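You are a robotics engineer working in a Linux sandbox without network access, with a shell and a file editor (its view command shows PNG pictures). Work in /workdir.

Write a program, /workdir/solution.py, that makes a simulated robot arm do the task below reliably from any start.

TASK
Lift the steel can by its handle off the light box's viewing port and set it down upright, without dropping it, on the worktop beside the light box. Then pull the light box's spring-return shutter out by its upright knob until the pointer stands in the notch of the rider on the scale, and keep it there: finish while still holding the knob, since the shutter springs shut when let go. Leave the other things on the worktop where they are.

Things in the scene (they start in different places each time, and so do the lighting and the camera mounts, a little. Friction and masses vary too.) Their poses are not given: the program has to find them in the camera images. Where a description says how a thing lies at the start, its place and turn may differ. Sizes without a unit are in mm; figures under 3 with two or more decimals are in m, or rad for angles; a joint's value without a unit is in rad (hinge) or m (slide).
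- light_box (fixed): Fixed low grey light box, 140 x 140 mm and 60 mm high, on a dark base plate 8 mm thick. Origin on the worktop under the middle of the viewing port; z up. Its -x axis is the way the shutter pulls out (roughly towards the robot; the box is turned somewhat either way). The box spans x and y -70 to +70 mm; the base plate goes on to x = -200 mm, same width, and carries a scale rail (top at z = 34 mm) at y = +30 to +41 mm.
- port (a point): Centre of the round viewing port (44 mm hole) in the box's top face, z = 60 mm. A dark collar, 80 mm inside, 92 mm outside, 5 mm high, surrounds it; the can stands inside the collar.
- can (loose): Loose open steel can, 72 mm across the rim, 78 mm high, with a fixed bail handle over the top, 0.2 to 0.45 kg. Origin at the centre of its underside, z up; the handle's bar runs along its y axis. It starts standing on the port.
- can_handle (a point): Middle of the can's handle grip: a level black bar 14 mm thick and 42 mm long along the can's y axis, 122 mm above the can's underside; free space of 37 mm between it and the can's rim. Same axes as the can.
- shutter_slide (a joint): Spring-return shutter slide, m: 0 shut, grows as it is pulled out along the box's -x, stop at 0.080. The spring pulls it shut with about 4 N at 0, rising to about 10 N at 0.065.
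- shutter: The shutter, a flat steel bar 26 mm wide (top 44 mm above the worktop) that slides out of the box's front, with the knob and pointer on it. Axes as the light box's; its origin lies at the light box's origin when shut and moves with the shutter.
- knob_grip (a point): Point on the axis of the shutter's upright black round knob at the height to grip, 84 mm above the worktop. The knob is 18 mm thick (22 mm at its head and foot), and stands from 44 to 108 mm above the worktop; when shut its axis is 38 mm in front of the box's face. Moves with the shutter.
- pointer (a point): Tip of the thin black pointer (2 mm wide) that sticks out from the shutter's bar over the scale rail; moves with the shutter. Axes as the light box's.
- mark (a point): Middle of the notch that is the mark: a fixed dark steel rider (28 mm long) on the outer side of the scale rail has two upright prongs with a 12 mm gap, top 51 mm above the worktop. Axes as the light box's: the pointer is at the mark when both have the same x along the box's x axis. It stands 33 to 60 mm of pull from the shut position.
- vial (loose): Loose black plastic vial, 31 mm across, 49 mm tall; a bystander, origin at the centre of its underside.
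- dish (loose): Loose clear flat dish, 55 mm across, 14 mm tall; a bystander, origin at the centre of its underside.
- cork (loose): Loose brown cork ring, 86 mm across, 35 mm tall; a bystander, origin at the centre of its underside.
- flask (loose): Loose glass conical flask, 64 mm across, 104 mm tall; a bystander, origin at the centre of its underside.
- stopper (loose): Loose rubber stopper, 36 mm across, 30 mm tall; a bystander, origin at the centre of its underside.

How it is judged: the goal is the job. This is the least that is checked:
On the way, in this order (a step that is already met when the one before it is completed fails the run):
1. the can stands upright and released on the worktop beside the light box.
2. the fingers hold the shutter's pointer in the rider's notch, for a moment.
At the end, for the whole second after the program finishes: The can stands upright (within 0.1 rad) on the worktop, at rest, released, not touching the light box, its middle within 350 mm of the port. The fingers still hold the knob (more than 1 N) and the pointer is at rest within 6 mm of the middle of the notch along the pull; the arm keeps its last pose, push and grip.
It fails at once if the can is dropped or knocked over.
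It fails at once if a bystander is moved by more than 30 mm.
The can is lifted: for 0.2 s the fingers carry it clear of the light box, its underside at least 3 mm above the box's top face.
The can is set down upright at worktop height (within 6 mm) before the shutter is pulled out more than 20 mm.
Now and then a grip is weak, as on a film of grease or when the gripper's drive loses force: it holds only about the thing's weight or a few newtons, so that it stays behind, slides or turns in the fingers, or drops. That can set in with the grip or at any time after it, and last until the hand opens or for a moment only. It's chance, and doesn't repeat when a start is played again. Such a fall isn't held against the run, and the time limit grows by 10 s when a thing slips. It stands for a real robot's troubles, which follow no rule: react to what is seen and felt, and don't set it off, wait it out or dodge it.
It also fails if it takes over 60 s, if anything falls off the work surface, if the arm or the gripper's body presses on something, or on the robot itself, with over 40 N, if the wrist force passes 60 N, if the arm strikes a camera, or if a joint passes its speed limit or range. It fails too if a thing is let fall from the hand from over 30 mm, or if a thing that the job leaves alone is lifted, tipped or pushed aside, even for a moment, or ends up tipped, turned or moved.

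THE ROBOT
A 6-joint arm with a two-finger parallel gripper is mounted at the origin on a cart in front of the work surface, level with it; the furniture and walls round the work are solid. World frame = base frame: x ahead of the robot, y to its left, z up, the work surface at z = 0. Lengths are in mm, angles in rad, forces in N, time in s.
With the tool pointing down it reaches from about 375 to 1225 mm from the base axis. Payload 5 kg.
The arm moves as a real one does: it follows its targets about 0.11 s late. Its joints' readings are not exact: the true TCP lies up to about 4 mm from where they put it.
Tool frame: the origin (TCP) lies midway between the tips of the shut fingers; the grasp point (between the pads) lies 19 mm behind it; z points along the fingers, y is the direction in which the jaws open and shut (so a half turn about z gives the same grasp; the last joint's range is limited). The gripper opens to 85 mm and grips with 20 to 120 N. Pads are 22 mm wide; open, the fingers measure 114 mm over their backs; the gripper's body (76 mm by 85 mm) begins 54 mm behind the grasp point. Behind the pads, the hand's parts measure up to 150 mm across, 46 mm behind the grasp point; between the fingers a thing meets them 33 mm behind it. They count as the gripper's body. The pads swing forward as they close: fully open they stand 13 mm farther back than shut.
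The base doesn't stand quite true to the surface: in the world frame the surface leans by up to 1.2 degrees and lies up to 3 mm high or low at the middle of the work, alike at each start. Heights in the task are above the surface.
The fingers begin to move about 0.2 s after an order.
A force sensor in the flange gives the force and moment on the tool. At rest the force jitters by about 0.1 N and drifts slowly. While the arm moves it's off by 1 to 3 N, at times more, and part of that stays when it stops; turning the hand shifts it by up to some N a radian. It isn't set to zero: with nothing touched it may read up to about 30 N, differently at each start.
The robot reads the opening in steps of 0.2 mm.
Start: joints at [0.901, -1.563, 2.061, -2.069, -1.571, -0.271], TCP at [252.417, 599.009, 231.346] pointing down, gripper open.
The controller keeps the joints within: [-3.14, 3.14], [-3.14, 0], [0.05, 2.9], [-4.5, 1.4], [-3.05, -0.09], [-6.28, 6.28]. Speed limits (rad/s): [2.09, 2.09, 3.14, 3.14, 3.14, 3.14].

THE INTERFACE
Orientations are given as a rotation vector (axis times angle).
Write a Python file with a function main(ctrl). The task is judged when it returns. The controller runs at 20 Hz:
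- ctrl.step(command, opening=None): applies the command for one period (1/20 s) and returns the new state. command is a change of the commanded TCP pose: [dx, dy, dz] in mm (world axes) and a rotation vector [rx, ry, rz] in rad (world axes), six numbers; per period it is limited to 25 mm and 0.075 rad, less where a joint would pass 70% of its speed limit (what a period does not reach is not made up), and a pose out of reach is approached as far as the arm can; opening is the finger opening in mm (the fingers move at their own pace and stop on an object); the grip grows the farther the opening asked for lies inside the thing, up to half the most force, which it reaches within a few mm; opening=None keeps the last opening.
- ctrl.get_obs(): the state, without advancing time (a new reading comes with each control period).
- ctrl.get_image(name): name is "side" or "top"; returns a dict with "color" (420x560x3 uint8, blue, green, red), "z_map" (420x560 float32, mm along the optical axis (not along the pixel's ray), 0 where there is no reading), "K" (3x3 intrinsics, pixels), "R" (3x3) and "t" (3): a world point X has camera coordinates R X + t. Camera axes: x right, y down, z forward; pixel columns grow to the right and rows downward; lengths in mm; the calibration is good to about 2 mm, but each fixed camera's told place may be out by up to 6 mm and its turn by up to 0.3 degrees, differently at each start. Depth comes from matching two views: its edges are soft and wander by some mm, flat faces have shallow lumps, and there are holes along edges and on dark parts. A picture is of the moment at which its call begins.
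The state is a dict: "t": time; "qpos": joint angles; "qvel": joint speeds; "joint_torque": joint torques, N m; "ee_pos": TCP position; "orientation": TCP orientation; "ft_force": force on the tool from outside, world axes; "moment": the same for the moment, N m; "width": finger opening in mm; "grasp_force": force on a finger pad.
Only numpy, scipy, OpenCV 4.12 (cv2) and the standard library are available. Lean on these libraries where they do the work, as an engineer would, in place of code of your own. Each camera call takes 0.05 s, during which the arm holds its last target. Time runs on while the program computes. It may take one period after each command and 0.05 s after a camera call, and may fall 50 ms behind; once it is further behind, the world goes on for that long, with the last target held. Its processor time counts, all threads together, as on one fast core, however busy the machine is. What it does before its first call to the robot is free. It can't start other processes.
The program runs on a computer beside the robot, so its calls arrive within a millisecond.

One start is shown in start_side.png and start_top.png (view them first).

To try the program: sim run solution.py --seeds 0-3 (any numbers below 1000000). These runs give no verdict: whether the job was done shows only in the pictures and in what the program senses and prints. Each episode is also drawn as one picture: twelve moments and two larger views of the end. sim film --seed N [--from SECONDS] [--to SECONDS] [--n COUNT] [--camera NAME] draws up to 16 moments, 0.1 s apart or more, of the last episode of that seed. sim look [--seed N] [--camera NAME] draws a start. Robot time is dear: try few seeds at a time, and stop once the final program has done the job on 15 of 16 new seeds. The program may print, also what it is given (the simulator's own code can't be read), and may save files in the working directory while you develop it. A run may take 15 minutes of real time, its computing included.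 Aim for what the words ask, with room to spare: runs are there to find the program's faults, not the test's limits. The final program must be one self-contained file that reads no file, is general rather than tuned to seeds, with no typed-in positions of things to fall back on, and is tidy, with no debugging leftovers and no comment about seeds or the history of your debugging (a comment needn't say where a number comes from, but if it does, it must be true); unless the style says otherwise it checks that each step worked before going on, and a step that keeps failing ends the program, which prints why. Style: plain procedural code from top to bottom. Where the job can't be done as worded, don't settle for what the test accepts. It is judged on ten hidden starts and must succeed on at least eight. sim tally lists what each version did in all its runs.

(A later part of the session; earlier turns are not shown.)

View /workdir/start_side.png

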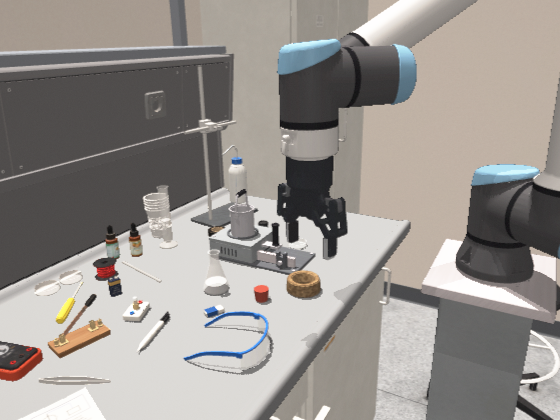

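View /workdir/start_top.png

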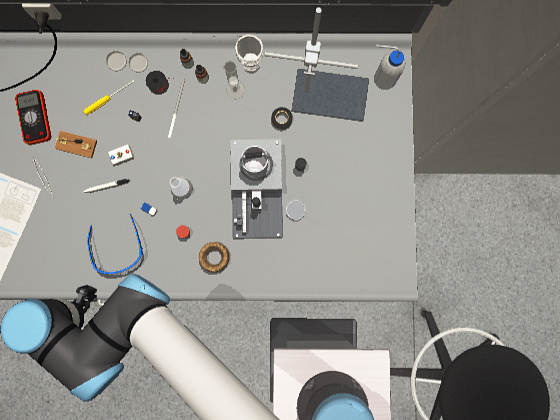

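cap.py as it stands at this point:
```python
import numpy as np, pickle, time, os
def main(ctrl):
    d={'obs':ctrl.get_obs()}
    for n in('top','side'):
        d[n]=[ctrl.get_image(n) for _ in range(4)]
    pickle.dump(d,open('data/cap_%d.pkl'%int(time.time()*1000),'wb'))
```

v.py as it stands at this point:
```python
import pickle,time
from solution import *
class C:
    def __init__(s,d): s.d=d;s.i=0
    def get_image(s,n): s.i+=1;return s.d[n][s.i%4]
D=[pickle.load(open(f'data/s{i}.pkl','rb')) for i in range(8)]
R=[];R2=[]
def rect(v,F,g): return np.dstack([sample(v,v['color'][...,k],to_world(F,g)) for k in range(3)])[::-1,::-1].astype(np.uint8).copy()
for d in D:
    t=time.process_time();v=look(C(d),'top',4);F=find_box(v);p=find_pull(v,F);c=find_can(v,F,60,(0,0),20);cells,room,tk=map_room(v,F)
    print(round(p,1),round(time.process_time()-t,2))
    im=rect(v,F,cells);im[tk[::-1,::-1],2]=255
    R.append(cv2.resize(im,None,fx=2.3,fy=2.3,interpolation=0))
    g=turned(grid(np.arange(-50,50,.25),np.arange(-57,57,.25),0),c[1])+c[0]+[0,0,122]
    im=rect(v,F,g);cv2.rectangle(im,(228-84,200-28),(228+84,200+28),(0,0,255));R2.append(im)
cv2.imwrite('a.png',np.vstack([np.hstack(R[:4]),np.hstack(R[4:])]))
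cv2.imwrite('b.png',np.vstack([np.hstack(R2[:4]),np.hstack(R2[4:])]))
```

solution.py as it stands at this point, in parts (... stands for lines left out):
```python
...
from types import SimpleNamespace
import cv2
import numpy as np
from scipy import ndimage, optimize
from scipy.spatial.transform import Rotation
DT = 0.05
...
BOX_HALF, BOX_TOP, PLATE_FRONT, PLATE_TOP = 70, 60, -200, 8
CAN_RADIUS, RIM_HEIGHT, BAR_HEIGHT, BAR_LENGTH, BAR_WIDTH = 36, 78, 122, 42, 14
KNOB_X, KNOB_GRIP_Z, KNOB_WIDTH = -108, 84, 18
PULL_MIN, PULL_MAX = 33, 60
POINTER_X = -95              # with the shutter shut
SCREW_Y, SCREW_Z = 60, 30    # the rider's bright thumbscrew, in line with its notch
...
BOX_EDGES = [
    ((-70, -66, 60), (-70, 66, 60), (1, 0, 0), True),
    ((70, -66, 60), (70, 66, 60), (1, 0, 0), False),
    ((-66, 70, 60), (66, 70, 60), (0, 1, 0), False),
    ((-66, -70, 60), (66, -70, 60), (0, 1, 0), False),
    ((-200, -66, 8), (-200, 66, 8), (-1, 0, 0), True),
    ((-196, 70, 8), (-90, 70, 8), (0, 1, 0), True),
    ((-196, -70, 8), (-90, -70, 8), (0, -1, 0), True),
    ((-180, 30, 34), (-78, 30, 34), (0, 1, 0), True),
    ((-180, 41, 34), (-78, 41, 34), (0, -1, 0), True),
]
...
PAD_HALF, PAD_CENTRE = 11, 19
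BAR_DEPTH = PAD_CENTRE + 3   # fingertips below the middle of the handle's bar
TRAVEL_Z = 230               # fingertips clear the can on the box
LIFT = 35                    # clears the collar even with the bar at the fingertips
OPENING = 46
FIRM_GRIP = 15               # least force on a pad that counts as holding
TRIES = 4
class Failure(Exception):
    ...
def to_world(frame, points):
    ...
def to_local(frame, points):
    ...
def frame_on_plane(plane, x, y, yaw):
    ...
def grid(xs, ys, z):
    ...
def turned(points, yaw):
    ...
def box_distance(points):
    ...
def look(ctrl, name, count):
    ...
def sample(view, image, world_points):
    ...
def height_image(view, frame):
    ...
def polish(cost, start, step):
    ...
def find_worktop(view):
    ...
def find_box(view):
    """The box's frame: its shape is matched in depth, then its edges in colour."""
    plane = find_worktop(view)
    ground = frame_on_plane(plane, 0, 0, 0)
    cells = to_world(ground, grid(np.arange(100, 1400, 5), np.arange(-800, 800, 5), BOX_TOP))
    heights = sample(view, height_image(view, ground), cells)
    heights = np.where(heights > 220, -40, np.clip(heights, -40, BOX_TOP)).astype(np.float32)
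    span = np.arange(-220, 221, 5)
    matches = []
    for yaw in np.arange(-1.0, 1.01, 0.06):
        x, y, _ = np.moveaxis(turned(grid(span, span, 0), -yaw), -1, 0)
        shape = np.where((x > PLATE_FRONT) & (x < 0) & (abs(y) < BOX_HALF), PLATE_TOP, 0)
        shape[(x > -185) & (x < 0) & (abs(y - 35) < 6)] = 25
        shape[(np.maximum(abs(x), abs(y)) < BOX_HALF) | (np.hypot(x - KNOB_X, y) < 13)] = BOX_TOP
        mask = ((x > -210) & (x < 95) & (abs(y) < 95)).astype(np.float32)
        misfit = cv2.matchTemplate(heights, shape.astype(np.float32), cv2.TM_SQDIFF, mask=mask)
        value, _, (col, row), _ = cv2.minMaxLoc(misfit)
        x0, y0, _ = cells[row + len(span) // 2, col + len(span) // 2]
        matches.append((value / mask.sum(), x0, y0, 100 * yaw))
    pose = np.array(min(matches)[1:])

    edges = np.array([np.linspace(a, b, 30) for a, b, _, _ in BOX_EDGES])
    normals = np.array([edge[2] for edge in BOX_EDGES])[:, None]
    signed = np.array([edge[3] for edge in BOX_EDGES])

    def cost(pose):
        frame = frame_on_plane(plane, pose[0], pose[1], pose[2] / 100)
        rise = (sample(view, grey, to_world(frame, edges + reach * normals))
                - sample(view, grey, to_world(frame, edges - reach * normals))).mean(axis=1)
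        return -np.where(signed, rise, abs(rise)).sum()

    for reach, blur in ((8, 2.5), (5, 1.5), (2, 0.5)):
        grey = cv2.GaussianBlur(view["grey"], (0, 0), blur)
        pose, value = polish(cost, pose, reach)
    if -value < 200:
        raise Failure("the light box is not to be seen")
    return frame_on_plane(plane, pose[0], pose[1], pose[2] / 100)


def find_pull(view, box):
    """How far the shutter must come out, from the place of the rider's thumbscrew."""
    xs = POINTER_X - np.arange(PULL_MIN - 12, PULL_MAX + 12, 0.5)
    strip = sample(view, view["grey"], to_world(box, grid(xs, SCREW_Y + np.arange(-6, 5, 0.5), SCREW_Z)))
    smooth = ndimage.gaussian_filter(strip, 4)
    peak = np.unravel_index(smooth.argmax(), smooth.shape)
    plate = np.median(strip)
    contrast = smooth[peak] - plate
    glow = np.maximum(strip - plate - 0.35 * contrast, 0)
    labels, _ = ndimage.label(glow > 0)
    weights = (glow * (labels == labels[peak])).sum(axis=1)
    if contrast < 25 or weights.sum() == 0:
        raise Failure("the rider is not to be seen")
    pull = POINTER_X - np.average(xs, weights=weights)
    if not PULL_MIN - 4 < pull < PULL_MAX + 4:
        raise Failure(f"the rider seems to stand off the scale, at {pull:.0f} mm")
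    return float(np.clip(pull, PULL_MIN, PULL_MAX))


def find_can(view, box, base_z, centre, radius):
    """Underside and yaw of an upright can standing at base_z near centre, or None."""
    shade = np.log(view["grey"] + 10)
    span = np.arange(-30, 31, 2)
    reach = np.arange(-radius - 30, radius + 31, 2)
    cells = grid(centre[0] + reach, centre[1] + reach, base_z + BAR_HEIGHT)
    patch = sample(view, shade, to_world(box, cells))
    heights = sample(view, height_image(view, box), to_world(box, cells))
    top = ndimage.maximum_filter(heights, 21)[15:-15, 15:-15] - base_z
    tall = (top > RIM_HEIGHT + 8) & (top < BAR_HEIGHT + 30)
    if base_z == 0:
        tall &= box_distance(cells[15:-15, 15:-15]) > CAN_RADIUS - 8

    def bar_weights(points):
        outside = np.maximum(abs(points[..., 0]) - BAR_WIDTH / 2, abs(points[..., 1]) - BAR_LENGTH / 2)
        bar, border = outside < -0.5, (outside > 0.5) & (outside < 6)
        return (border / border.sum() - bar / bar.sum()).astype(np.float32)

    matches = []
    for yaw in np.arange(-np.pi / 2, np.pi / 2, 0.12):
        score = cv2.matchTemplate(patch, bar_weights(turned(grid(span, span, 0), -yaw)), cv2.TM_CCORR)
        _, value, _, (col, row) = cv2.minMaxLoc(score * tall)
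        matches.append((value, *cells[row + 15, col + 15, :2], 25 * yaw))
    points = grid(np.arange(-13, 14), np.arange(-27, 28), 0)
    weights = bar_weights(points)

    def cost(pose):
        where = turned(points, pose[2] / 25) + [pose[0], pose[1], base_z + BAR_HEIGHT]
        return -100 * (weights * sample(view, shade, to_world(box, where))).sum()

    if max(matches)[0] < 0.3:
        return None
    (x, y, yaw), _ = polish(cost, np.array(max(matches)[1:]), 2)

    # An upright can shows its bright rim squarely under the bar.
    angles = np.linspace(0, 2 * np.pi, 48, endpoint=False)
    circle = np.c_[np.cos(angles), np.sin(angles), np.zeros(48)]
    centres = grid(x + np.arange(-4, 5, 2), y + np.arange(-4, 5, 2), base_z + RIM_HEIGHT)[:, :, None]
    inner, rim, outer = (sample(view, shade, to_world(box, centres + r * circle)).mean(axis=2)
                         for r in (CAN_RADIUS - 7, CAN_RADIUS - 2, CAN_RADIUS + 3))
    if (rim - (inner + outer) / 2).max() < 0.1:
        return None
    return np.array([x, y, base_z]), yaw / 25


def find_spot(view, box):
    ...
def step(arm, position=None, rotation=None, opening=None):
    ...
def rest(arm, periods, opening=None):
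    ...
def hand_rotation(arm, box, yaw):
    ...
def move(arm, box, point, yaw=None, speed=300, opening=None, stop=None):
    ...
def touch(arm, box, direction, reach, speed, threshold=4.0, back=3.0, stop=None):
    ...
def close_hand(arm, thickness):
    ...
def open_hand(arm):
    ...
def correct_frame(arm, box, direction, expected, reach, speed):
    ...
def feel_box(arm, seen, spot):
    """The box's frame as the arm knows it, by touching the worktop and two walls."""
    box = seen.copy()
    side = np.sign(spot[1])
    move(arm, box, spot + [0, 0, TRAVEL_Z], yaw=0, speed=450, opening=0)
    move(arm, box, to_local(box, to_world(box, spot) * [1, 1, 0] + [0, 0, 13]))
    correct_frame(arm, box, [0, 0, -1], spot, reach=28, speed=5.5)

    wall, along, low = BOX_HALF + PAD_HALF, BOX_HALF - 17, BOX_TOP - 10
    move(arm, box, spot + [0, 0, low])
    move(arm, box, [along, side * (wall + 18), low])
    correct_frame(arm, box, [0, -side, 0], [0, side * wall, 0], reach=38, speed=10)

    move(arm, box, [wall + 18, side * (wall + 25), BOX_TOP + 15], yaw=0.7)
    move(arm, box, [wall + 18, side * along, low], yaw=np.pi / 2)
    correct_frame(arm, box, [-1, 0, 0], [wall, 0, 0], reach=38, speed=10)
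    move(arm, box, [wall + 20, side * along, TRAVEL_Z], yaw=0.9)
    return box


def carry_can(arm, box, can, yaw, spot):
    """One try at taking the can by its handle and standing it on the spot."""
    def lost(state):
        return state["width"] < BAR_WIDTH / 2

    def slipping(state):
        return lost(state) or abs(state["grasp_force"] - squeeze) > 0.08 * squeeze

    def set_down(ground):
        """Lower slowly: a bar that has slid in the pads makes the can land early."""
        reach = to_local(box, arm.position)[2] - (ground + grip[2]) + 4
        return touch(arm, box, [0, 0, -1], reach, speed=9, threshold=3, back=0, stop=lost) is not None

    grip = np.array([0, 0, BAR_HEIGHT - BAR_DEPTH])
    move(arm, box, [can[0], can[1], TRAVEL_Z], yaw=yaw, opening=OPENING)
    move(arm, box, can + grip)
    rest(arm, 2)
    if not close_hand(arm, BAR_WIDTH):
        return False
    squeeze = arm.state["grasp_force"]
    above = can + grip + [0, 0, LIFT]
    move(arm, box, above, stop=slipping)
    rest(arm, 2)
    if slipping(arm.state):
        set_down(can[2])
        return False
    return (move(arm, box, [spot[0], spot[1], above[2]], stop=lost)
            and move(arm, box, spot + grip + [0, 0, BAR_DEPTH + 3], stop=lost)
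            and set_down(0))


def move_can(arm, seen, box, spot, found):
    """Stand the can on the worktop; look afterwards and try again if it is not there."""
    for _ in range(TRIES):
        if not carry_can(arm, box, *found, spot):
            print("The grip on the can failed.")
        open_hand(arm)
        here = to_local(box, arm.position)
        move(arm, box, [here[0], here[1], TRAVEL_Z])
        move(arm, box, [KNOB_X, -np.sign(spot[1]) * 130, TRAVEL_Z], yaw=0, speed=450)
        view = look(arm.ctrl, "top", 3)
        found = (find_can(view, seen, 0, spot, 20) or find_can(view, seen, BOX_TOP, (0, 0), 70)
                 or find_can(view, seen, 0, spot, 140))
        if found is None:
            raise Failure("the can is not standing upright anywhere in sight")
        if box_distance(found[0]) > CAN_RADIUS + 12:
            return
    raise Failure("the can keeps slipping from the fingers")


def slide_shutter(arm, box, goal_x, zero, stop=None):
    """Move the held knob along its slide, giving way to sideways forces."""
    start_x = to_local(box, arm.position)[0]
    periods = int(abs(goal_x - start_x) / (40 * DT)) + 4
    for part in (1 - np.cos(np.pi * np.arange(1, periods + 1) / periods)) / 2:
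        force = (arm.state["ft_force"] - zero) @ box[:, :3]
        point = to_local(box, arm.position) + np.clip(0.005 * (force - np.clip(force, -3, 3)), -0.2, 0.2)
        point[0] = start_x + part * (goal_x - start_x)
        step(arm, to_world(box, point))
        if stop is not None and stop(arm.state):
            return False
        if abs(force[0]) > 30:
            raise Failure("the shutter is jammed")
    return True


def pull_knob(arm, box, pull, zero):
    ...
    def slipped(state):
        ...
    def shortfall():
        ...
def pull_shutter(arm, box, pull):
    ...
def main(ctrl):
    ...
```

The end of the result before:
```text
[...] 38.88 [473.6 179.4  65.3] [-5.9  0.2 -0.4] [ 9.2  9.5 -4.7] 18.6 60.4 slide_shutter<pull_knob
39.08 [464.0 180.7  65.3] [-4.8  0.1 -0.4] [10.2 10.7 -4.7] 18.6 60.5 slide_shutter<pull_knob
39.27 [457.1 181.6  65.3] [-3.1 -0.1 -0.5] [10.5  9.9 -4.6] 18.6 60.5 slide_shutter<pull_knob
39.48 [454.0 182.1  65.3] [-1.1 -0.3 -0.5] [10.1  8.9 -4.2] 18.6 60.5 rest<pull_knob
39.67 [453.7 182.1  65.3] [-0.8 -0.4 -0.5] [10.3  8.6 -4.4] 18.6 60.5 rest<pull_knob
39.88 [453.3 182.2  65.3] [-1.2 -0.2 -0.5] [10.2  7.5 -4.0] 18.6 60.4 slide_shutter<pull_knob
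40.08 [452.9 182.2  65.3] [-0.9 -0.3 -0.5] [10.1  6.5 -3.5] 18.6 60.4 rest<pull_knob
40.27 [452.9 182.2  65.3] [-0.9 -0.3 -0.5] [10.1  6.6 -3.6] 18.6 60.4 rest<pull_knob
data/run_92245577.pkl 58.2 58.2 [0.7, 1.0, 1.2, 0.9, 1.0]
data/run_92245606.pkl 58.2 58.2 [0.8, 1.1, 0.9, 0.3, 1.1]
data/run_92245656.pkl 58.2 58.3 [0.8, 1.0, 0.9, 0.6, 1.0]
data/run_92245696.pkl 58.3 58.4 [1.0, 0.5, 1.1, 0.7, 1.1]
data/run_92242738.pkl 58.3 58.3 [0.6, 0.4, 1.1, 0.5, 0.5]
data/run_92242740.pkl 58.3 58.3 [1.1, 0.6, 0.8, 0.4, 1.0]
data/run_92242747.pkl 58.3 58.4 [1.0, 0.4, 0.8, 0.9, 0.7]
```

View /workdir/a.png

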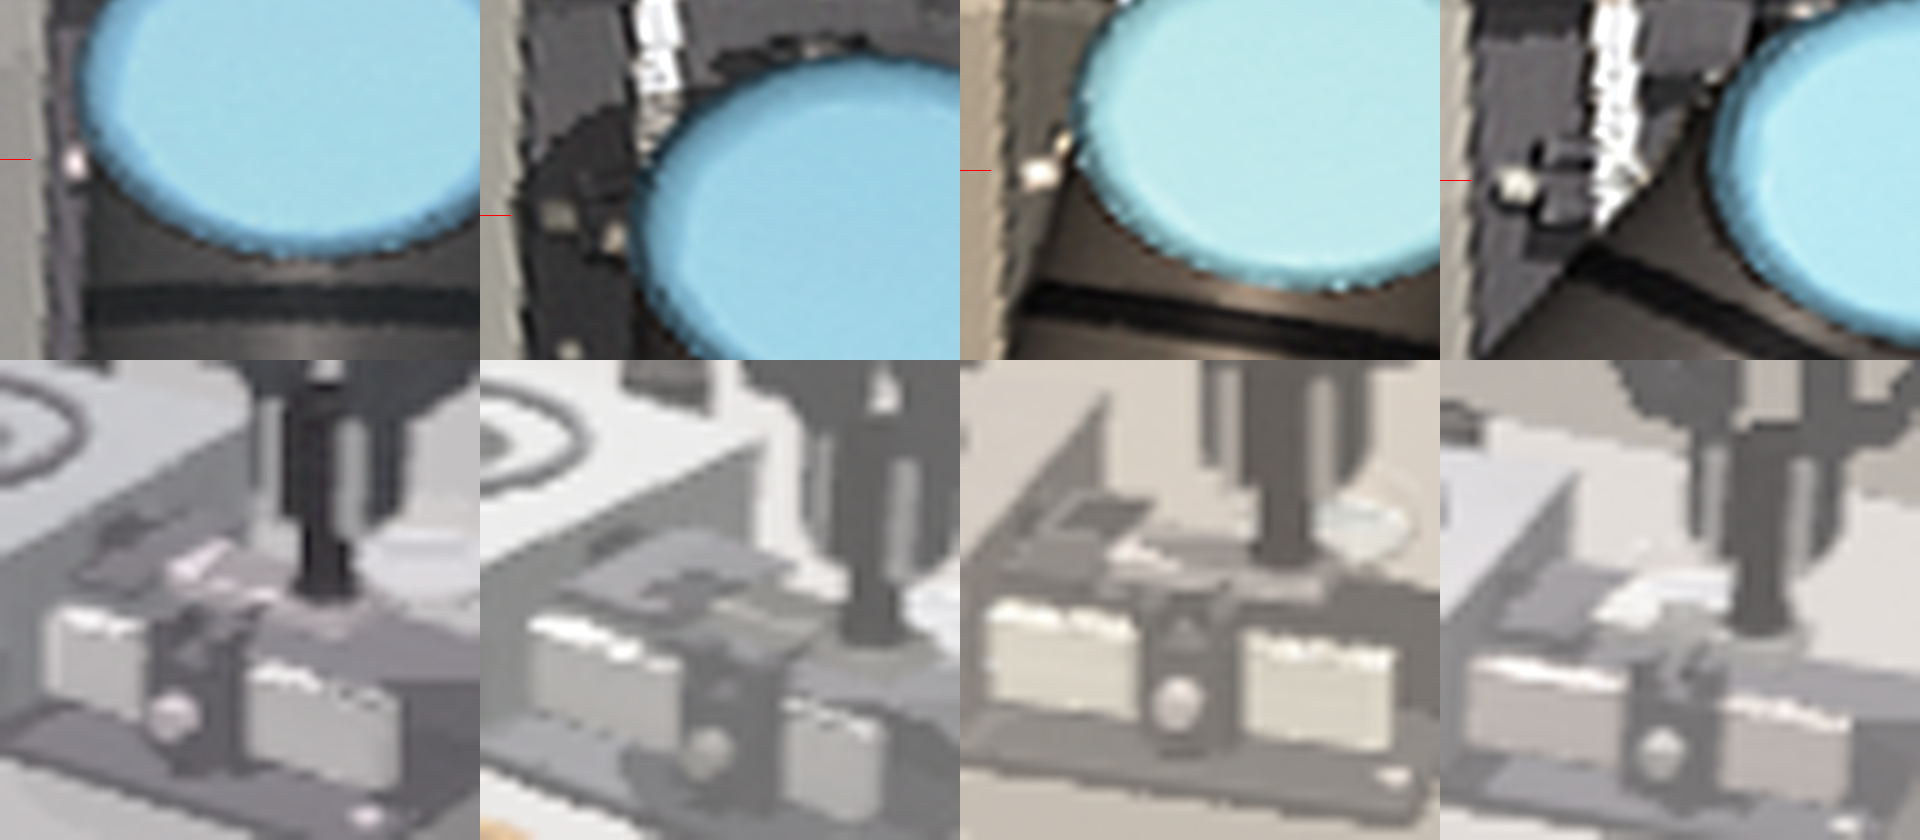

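```bash
cd /workdir; python3 - <<'E'
s=open('solution.py').read()
a=s.index('''        """Lower slowly''');b=s.index("    grip = np.array([0, 0, BAR_HEIGHT")
s=s[:a]+'''        """Lower slowly until the weight is off the hand; a can that has slid lands early."""
        hanging = rest(arm, 5)[2]
        for _ in range(TRIES):
            reach = to_local(box, arm.position)[2] - (ground + grip[2]) + 4
            if touch(arm, box, [0, 0, -1], reach, speed=9, threshold=3, back=0, stop=lost) is None:
                return False
            if rest(arm, 3)[2] - hanging > 1.2:
                return True
        return False

'''+s[b:]
s=s.replace('''        if not carry_can(arm, box, *found, spot):
''','''        carried = carry_can(arm, box, *found, spot)
        if not carried:
''').replace("        if box_distance(found[0]) > CAN_RADIUS + 12:","        if carried and box_distance(found[0]) > CAN_RADIUS + 12:")
s=s.replace('''        point = to_local(box, arm.position) + np.clip(0.005 * (force - np.clip(force, -3, 3)), -0.2, 0.2)
''','''        give = [0, 0.012, 0.005] * (force - np.clip(force, -3, 3))
        point = to_local(box, arm.position) + np.clip(give, -0.2, 0.2)
''')
s=s.replace("    move(arm, box, to_local(box, to_world(box, spot) * [1, 1, 0] + [0, 0, 13]))","    # The worktop is near world z = 0, which is surer than the camera's depth.\n    move(arm, box, to_local(box, to_world(box, spot) * [1, 1, 0] + [0, 0, 13]))")
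s=s.replace("    pose = np.array(min(matches)[1:])","    pose = np.array(min(matches)[1:])  # yaw is scaled to mm at a 100 mm radius")
s=s.replace("    if max(matches)[0] < 0.3:","    if max(matches)[0] < 0.3:").replace("    matches = []\n    for yaw in np.arange(-np.pi / 2","    matches = []  # yaw is scaled to mm at a 25 mm radius\n    for yaw in np.arange(-np.pi / 2")
s=s.replace("    strip = sample(view, view[\"grey\"], to_world(box, grid(xs, SCREW_Y + np.arange(-6, 5, 0.5), SCREW_Z)))","    ys = SCREW_Y + np.arange(-6, 5, 0.5)\n    strip = sample(view, view[\"grey\"], to_world(box, grid(xs, ys, SCREW_Z)))")
open('solution.py','w').write(s)
E
sed -n 150,470p solution.py; sim run solution.py --seeds 100-107
```

```text
        misfit = cv2.matchTemplate(heights, shape.astype(np.float32), cv2.TM_SQDIFF, mask=mask)
        value, _, (col, row), _ = cv2.minMaxLoc(misfit)
        x0, y0, _ = cells[row + len(span) // 2, col + len(span) // 2]
        matches.append((value / mask.sum(), x0, y0, 100 * yaw))
    pose = np.array(min(matches)[1:])  # yaw is scaled to mm at a 100 mm radius

    edges = np.array([np.linspace(a, b, 30) for a, b, _, _ in BOX_EDGES])
    normals = np.array([edge[2] for edge in BOX_EDGES])[:, None]
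    signed = np.array([edge[3] for edge in BOX_EDGES])

    def cost(pose):
        frame = frame_on_plane(plane, pose[0], pose[1], pose[2] / 100)
        rise = (sample(view, grey, to_world(frame, edges + reach * normals))
                - sample(view, grey, to_world(frame, edges - reach * normals))).mean(axis=1)
        return -np.where(signed, rise, abs(rise)).sum()

    for reach, blur in ((8, 2.5), (5, 1.5), (2, 0.5)):
        grey = cv2.GaussianBlur(view["grey"], (0, 0), blur)
        pose, value = polish(cost, pose, reach)
    if -value < 200:
        raise Failure("the light box is not to be seen")
    return frame_on_plane(plane, pose[0], pose[1], pose[2] / 100)


def find_pull(view, box):
    """How far the shutter must come out, from the place of the rider's thumbscrew."""
    xs = POINTER_X - np.arange(PULL_MIN - 12, PULL_MAX + 12, 0.5)
    ys = SCREW_Y + np.arange(-6, 5, 0.5)
    strip = sample(view, view["grey"], to_world(box, grid(xs, ys, SCREW_Z)))
    smooth = ndimage.gaussian_filter(strip, 4)
    peak = np.unravel_index(smooth.argmax(), smooth.shape)
    plate = np.median(strip)
    contrast = smooth[peak] - plate
    glow = np.maximum(strip - plate - 0.35 * contrast, 0)
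    labels, _ = ndimage.label(glow > 0)
    weights = (glow * (labels == labels[peak])).sum(axis=1)
    if contrast < 25 or weights.sum() == 0:
        raise Failure("the rider is not to be seen")
    pull = POINTER_X - np.average(xs, weights=weights)
    if not PULL_MIN - 4 < pull < PULL_MAX + 4:
        raise Failure(f"the rider seems to stand off the scale, at {pull:.0f} mm")
    return float(np.clip(pull, PULL_MIN, PULL_MAX))


def find_can(view, box, base_z, centre, radius):
    """Underside and yaw of an upright can standing at base_z near centre, or None."""
    shade = np.log(view["grey"] + 10)
    span = np.arange(-30, 31, 2)
    reach = np.arange(-radius - 30, radius + 31, 2)
    cells = grid(centre[0] + reach, centre[1] + reach, base_z + BAR_HEIGHT)
    patch = sample(view, shade, to_world(box, cells))
    heights = sample(view, height_image(view, box), to_world(box, cells))
    top = ndimage.maximum_filter(heights, 21)[15:-15, 15:-15] - base_z
    tall = (top > RIM_HEIGHT + 8) & (top < BAR_HEIGHT + 30)
    if base_z == 0:
        tall &= box_distance(cells[15:-15, 15:-15]) > CAN_RADIUS - 8

    def bar_weights(points):
        outside = np.maximum(abs(points[..., 0]) - BAR_WIDTH / 2, abs(points[..., 1]) - BAR_LENGTH / 2)
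        bar, border = outside < -0.5, (outside > 0.5) & (outside < 6)
        return (border / border.sum() - bar / bar.sum()).astype(np.float32)

    matches = []  # yaw is scaled to mm at a 25 mm radius
    for yaw in np.arange(-np.pi / 2, np.pi / 2, 0.12):
        score = cv2.matchTemplate(patch, bar_weights(turned(grid(span, span, 0), -yaw)), cv2.TM_CCORR)
        _, value, _, (col, row) = cv2.minMaxLoc(score * tall)
        matches.append((value, *cells[row + 15, col + 15, :2], 25 * yaw))
    points = grid(np.arange(-13, 14), np.arange(-27, 28), 0)
    weights = bar_weights(points)

    def cost(pose):
        where = turned(points, pose[2] / 25) + [pose[0], pose[1], base_z + BAR_HEIGHT]
        return -100 * (weights * sample(view, shade, to_world(box, where))).sum()

    if max(matches)[0] < 0.3:
        return None
    (x, y, yaw), _ = polish(cost, np.array(max(matches)[1:]), 2)

    # An upright can shows its bright rim squarely under the bar.
    angles = np.linspace(0, 2 * np.pi, 48, endpoint=False)
    circle = np.c_[np.cos(angles), np.sin(angles), np.zeros(48)]
    centres = grid(x + np.arange(-4, 5, 2), y + np.arange(-4, 5, 2), base_z + RIM_HEIGHT)[:, :, None]
    inner, rim, outer = (sample(view, shade, to_world(box, centres + r * circle)).mean(axis=2)
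                         for r in (CAN_RADIUS - 7, CAN_RADIUS - 2, CAN_RADIUS + 3))
    if (rim - (inner + outer) / 2).max() < 0.1:
        return None
    return np.array([x, y, base_z]), yaw / 25


def find_spot(view, box):
    """A free patch of worktop beside the box, with a clear way to it from the port."""
    span = np.arange(-400, 401, 4)
    cells = grid(span, span, 0)
    heights = cv2.GaussianBlur(height_image(view, box), (0, 0), 1.5)
    outlines = cv2.dilate(cv2.Canny(view["color"].astype(np.uint8), 40, 80), None)
    gap = box_distance(cells)
    raised = (abs(sample(view, heights, to_world(box, cells))) > 18) & (gap > 30)
    outlined = (sample(view, outlines, to_world(box, cells)) > 128) & (gap > 30)
    room = 4 * ndimage.distance_transform_edt(~(raised | outlined))
    headroom = 4 * ndimage.distance_transform_edt(~raised)
    way = np.min([ndimage.map_coordinates(headroom, (np.indices(gap.shape) - 100) * part + 100, order=0)
                  for part in np.linspace(0.3, 1, 8)], axis=0)
    room = np.minimum(room, way)
    distance = np.linalg.norm(cells, axis=2)
    allowed = (gap > CAN_RADIUS + 45) & (abs(cells[..., 1]) > 130) & (distance < 290)
    score = np.where(allowed, np.minimum(room, CAN_RADIUS + 50) - 0.15 * distance, -np.inf)
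    best = np.unravel_index(score.argmax(), score.shape)
    if room[best] < CAN_RADIUS + 15:
        raise Failure("there is no room for the can beside the light box")
    return cells[best]


# ------------------------------------------------------------------ motion

def step(arm, position=None, rotation=None, opening=None):
    """One period towards a world pose; arm keeps the commanded pose and the state."""
    position = arm.position if position is None else position
    rotation = arm.rotation if rotation is None else rotation
    turn = (rotation * arm.rotation.inv()).as_rotvec()
    arm.state = arm.ctrl.step(np.r_[position - arm.position, turn], opening)
    arm.position, arm.rotation = position, rotation


def rest(arm, periods, opening=None):
    """Hold still; returns the mean force over the last few periods."""
    forces = []
    for _ in range(periods):
        step(arm, opening=opening)
        forces.append(arm.state["ft_force"])
    return np.mean(forces[-3:], axis=0)


def hand_rotation(arm, box, yaw):
    """Fingers down and jaws along yaw, in the sense nearer to the present one."""
    jaws = box[:, :3] @ [np.cos(yaw), np.sin(yaw), 0]
    if jaws @ arm.rotation.as_matrix()[:, 1] < 0:
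        jaws = -jaws
    down = -box[:, 2]
    return Rotation.from_matrix(np.c_[np.cross(jaws, down), jaws, down])


def move(arm, box, point, yaw=None, speed=300, opening=None, stop=None):
    """Smooth straight move.  Returns False if stop(state) cut it short."""
    start, start_rotation, force = arm.position, arm.rotation, arm.state["ft_force"]
    shift = to_world(box, point) - start
    goal_rotation = start_rotation if yaw is None else hand_rotation(arm, box, yaw)
    turn = (goal_rotation * start_rotation.inv()).as_rotvec()
    length = np.linalg.norm(shift)
    duration = max(np.pi / 2 * max(length / speed, np.linalg.norm(turn) / 1.4), 0.07 * np.sqrt(length))
    periods = int(duration / DT) + 1
    for part in (1 - np.cos(np.pi * np.arange(1, periods + 1) / periods)) / 2:
        step(arm, start + part * shift, Rotation.from_rotvec(part * turn) * start_rotation, opening)
        if stop is not None and stop(arm.state):
            return False
        if np.linalg.norm(arm.state["ft_force"] - force) > 35:
            step(arm, arm.state["ee_pos"] - 2 * shift / max(length, 1))
            raise Failure("the hand ran into something")
    return True


def touch(arm, box, direction, reach, speed, threshold=4.0, back=3.0, stop=None):
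    """Creep until something pushes back, then back off.  Returns the TCP at contact, or None."""
    heading = box[:, :3] @ direction
    zero = rest(arm, 5)
    for _ in range(int(reach / (speed * DT))):
        step(arm, arm.position + speed * DT * heading)
        if stop is not None and stop(arm.state):
            return None
        if (zero - arm.state["ft_force"]) @ heading > threshold:
            contact = arm.state["ee_pos"]
            step(arm, arm.position + ((contact - arm.position) @ heading - back) * heading)
            return to_local(box, contact)
    return None


def close_hand(arm, thickness):
    """Close until the fingers stop; True if they firmly hold something of that thickness."""
    for _ in range(40):
        width = arm.state["width"]
        step(arm, opening=0)
        if abs(arm.state["width"] - width) < 0.1 and (arm.state["grasp_force"] > 1 or width < 3):
            break
    rest(arm, 2)
    return abs(arm.state["width"] - thickness) < 5 and arm.state["grasp_force"] > FIRM_GRIP


def open_hand(arm):
    for _ in range(40):
        step(arm, opening=OPENING)
        if arm.state["width"] > OPENING - 3:
            return
    raise Failure("the hand does not open")


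# ----------------------------------------------------------------- the job

def correct_frame(arm, box, direction, expected, reach, speed):
    """Touch a surface and shift the frame so that the surface lies where it was felt."""
    direction = np.array(direction, float)
    contact = touch(arm, box, direction, reach, speed)
    if contact is None:
        raise Failure("the fingers found nothing where the camera shows a surface")
    box[:, 3] += box[:, :3] @ direction * ((contact - expected) @ direction)


def feel_box(arm, seen, spot):
    """The box's frame as the arm knows it, by touching the worktop and two walls."""
    box = seen.copy()
    side = np.sign(spot[1])
    move(arm, box, spot + [0, 0, TRAVEL_Z], yaw=0, speed=450, opening=0)
    # The worktop is near world z = 0, which is surer than the camera's depth.
    move(arm, box, to_local(box, to_world(box, spot) * [1, 1, 0] + [0, 0, 13]))
    correct_frame(arm, box, [0, 0, -1], spot, reach=28, speed=5.5)

    wall, along, low = BOX_HALF + PAD_HALF, BOX_HALF - 17, BOX_TOP - 10
    move(arm, box, spot + [0, 0, low])
    move(arm, box, [along, side * (wall + 18), low])
    correct_frame(arm, box, [0, -side, 0], [0, side * wall, 0], reach=38, speed=10)

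    move(arm, box, [wall + 18, side * (wall + 25), BOX_TOP + 15], yaw=0.7)
    move(arm, box, [wall + 18, side * along, low], yaw=np.pi / 2)
    correct_frame(arm, box, [-1, 0, 0], [wall, 0, 0], reach=38, speed=10)
    move(arm, box, [wall + 20, side * along, TRAVEL_Z], yaw=0.9)
    return box


def carry_can(arm, box, can, yaw, spot):
    """One try at taking the can by its handle and standing it on the spot."""
    def lost(state):
        return state["width"] < BAR_WIDTH / 2

    def slipping(state):
        return lost(state) or abs(state["grasp_force"] - squeeze) > 0.08 * squeeze

    def set_down(ground):
        """Lower slowly until the weight is off the hand; a can that has slid lands early."""
        hanging = rest(arm, 5)[2]
        for _ in range(TRIES):
            reach = to_local(box, arm.position)[2] - (ground + grip[2]) + 4
            if touch(arm, box, [0, 0, -1], reach, speed=9, threshold=3, back=0, stop=lost) is None:
                return False
            if rest(arm, 3)[2] - hanging > 1.2:
                return True
        return False

    grip = np.array([0, 0, BAR_HEIGHT - BAR_DEPTH])
    move(arm, box, [can[0], can[1], TRAVEL_Z], yaw=yaw, opening=OPENING)
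    move(arm, box, can + grip)
    rest(arm, 2)
    if not close_hand(arm, BAR_WIDTH):
        return False
    squeeze = arm.state["grasp_force"]
    above = can + grip + [0, 0, LIFT]
    move(arm, box, above, stop=slipping)
    rest(arm, 2)
    if slipping(arm.state):
        set_down(can[2])
        return False
    return (move(arm, box, [spot[0], spot[1], above[2]], stop=lost)
            and move(arm, box, spot + grip + [0, 0, BAR_DEPTH + 3], stop=lost)
            and set_down(0))


def move_can(arm, seen, box, spot, found):
    """Stand the can on the worktop; look afterwards and try again if it is not there."""
    for _ in range(TRIES):
        carried = carry_can(arm, box, *found, spot)
        if not carried:
            print("The grip on the can failed.")
        open_hand(arm)
        here = to_local(box, arm.position)
        move(arm, box, [here[0], here[1], TRAVEL_Z])
        move(arm, box, [KNOB_X, -np.sign(spot[1]) * 130, TRAVEL_Z], yaw=0, speed=450)
        view = look(arm.ctrl, "top", 3)
        found = (find_can(view, seen, 0, spot, 20) or find_can(view, seen, BOX_TOP, (0, 0), 70)
                 or find_can(view, seen, 0, spot, 140))
        if found is None:
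            raise Failure("the can is not standing upright anywhere in sight")
        if carried and box_distance(found[0]) > CAN_RADIUS + 12:
            return
    raise Failure("the can keeps slipping from the fingers")


def slide_shutter(arm, box, goal_x, zero, stop=None):
    """Move the held knob along its slide, giving way to sideways forces."""
    start_x = to_local(box, arm.position)[0]
    periods = int(abs(goal_x - start_x) / (40 * DT)) + 4
    for part in (1 - np.cos(np.pi * np.arange(1, periods + 1) / periods)) / 2:
        force = (arm.state["ft_force"] - zero) @ box[:, :3]
        give = [0, 0.012, 0.005] * (force - np.clip(force, -3, 3))
        point = to_local(box, arm.position) + np.clip(give, -0.2, 0.2)
        point[0] = start_x + part * (goal_x - start_x)
        step(arm, to_world(box, point))
        if stop is not None and stop(arm.state):
            return False
        if abs(force[0]) > 30:
            raise Failure("the shutter is jammed")
    return True


def pull_knob(arm, box, pull, zero):
    """One try with the knob in hand: feel for the shut stop, pull from there and check."""
    def slipped(state):
        return abs(state["width"] - width) > 1.5 or state["grasp_force"] < FIRM_GRIP

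    def shortfall():
        return to_local(box, arm.state["ee_pos"])[0] - goal_x

    width = arm.state["width"]
    shut = touch(arm, box, [1, 0, 0], 8, speed=5, threshold=8, back=0.3, stop=slipped)
    if shut is None:
        return False
    goal_x = shut[0] - pull
    if not slide_shutter(arm, box, goal_x, zero, slipped):
        return False
    rest(arm, 5)
    slide_shutter(arm, box, goal_x - shortfall(), zero, slipped)  # the arm yields to the spring
    spring = (rest(arm, 8) - zero) @ box[:, 0]
    return not slipped(arm.state) and spring > 2 and abs(shortfall()) < 1.5


seed 100: stopped at 10.53 s: the arm or the gripper's body pressed on something with over 40 N (arm wrist2 on retort_stand_c0) (10.53 s, 0.79 s of it while the program computed)
  peaks (forces smoothed over 0.04 s; joint_speed as a share of its limit): {'wrist_N': 13.79, 'joint_speed': 0.41}
seed 101: ran (39.18 s, 1.03 s of it while the program computed)
  peaks (forces smoothed over 0.04 s; joint_speed as a share of its limit): {'wrist_N': 17.51, 'joint_speed': 0.46}
  printed:
    The grip on the can failed.
    Done: the can is on the worktop and the shutter is held 52.5 mm out.
seed 102: ran (33.77 s, 0.87 s of it while the program computed)
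  peaks (forces smoothed over 0.04 s; joint_speed as a share of its limit): {'wrist_N': 19.18, 'joint_speed': 0.46}
  printed:
    Done: the can is on the worktop and the shutter is held 40.3 mm out.
seed 103: ran (33.97 s, 0.87 s of it while the program computed)
  peaks (forces smoothed over 0.04 s; joint_speed as a share of its limit): {'wrist_N': 21.67, 'joint_speed': 0.46}
  printed:
    Done: the can is on the worktop and the shutter is held 36.6 mm out.
seed 104: ran (32.09 s, 0.59 s of it while the program computed)
  peaks (forces smoothed over 0.04 s; joint_speed as a share of its limit): {'wrist_N': 13.98, 'joint_speed': 0.46}
  printed:
    Done: the can is on the worktop and the shutter is held 49.2 mm out.
seed 105: ran (33.9 s, 0.55 s of it while the program computed)
  peaks (forces smoothed over 0.04 s; joint_speed as a share of its limit): {'wrist_N': 16.99, 'joint_speed': 0.46}
  printed:
    Done: the can is on the worktop and the shutter is held 49.2 mm out.
seed 106: ran (32.04 s, 0.54 s of it while the program computed)
  peaks (forces smoothed over 0.04 s; joint_speed as a share of its limit): {'wrist_N': 18.36, 'joint_speed': 0.46}
  printed:
    Done: the can is on the worktop and the shutter is held 35.9 mm out.
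seed 107: ran (31.57 s, 0.28 s of it while the program computed)
  peaks (forces smoothed over 0.04 s; joint_speed as a share of its limit): {'wrist_N': 14.5, 'joint_speed': 0.46}
  printed:
    Done: the can is on the worktop and the shutter is held 46.2 mm out.
seed 100 drawn, picture: /workdir/pics/film_27_100.png
seed 101 drawn, picture: /workdir/pics/film_27_101.png
seed 102 drawn, picture: /workdir/pics/film_27_102.png
seed 103 drawn, picture: /workdir/pics/film_27_103.png
seed 104 drawn, picture: /workdir/pics/film_27_104.png
seed 105 drawn, picture: /workdir/pics/film_27_105.png
seed 106 drawn, picture: /workdir/pics/film_27_106.png
seed 107 drawn, picture: /workdir/pics/film_27_107.png
8 run
```

View /workdir/pics/film_27_100.png

View /workdir/pics/film_27_101.png

```bash
cd /workdir; sim run cap.py --seeds 100 | head -1; mv data/cap_* data/s8.pkl; cat > v2.py <<'E'
import pickle
from solution import *
class C:
    def __init__(s,d): s.d=d;s.i=0
    def get_image(s,n): s.i+=1;return s.d[n][s.i%4]
R=[]
for i in (8,5):
  d=pickle.load(open(f'data/s{i}.pkl','rb'))
  v=look(C(d),'top',4);F=find_box(v);print(F[:,3],np.arctan2(F[1,0],F[0,0]),find_spot(v,F),to_world(F,[99,106,75]))
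  for n in('top','side'):
    v=look(C(d),n,4);p=v['xyz'][v['valid']];p=p[(p[:,2]<700)&(p[:,2]>-20)]
    H=np.zeros((200,200));i_=((1300-p[:,0])/5).astype(int);j=((600-p[:,1])/5).astype(int);k=(i_>=0)&(i_<200)&(j>=0)&(j<200)
    np.maximum.at(H,(i_[k],j[k]),p[k,2]);im=cv2.resize(cv2.applyColorMap((H/600*255).clip(0,255).astype(np.uint8),cv2.COLORMAP_TURBO),None,fx=4,fy=4,interpolation=0)
    for x in range(400,1300,100): cv2.putText(im,str(x),(0,int((1300-x)*.8)),0,.5,(255,255,255))
    for y in range(-300,600,100): cv2.putText(im,str(y),(int((600-y)*.8),790),0,.5,(255,255,255))
    R.append(im)
cv2.imwrite('a.png',np.vstack([np.hstack(R[:2]),np.hstack(R[2:])]))
E
python3 v2.py
```

View /workdir/a.png

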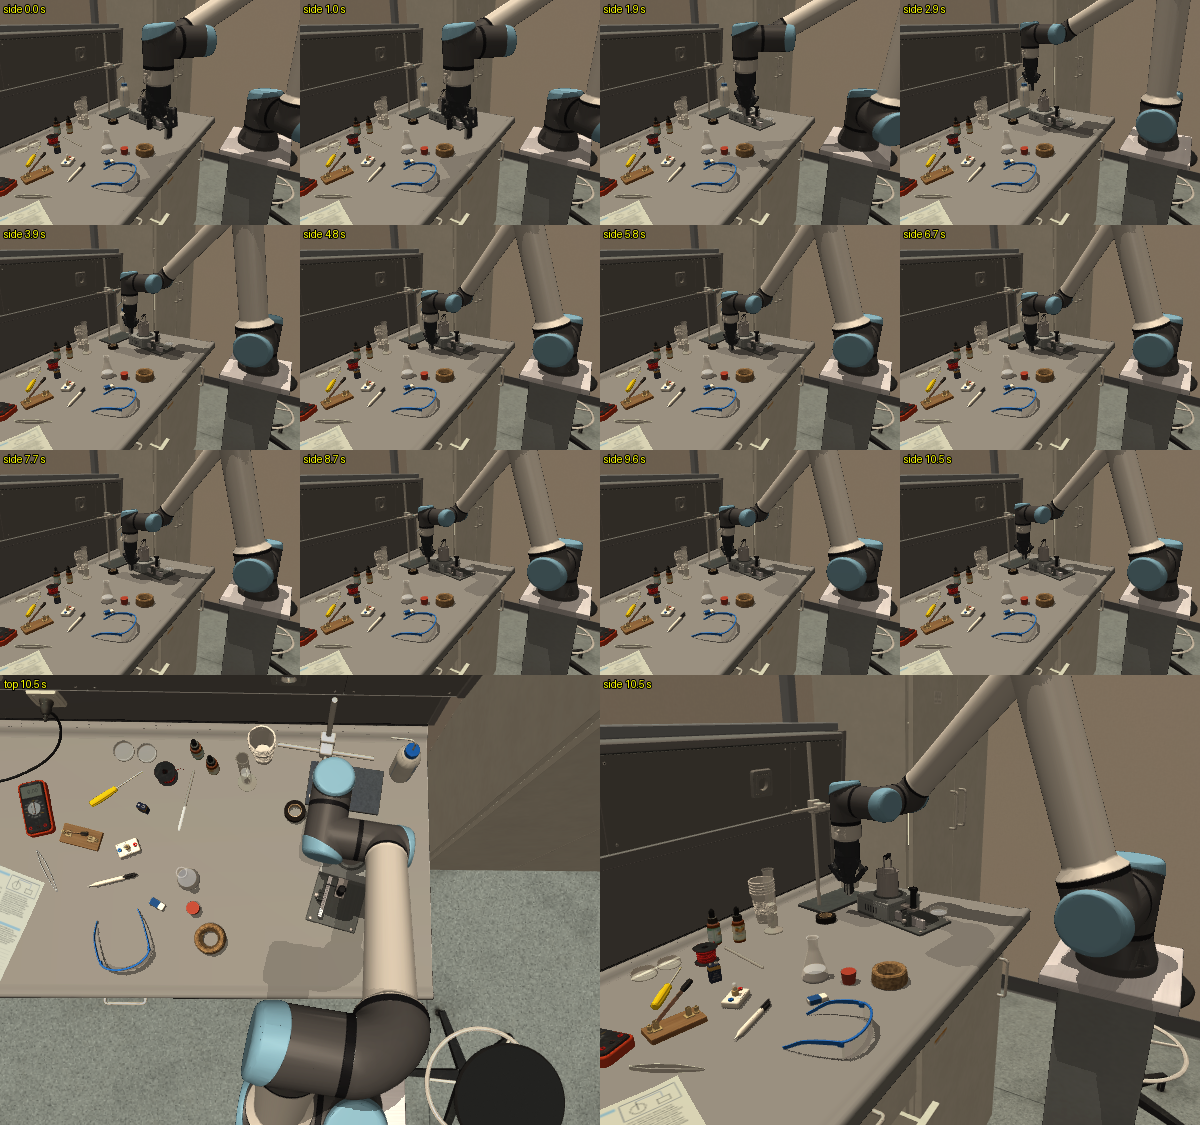

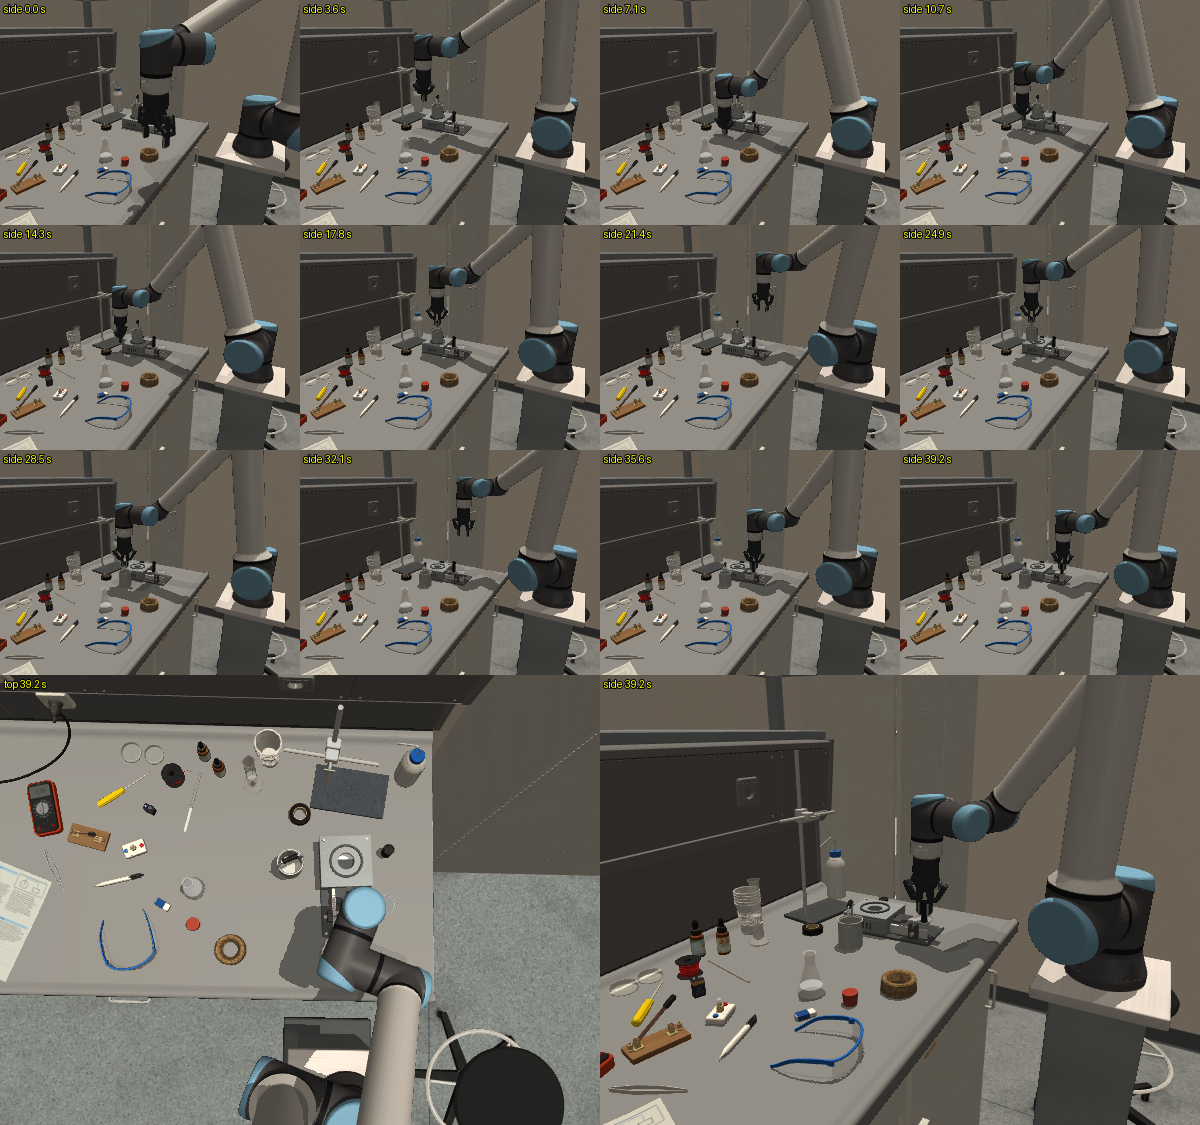

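```text
seed 100: ran (1.7 s)
[665.76872887 -21.22156864  -1.11611158] -0.27498006174138606 [-40. 152.   0.] [789.72240431  53.44034853  74.53495893]
[613.84034502 170.19808271  -7.29258948] -0.10785267483091956 [ 56. 152.   0.] [723.64450017 264.233023    68.61839468]
```

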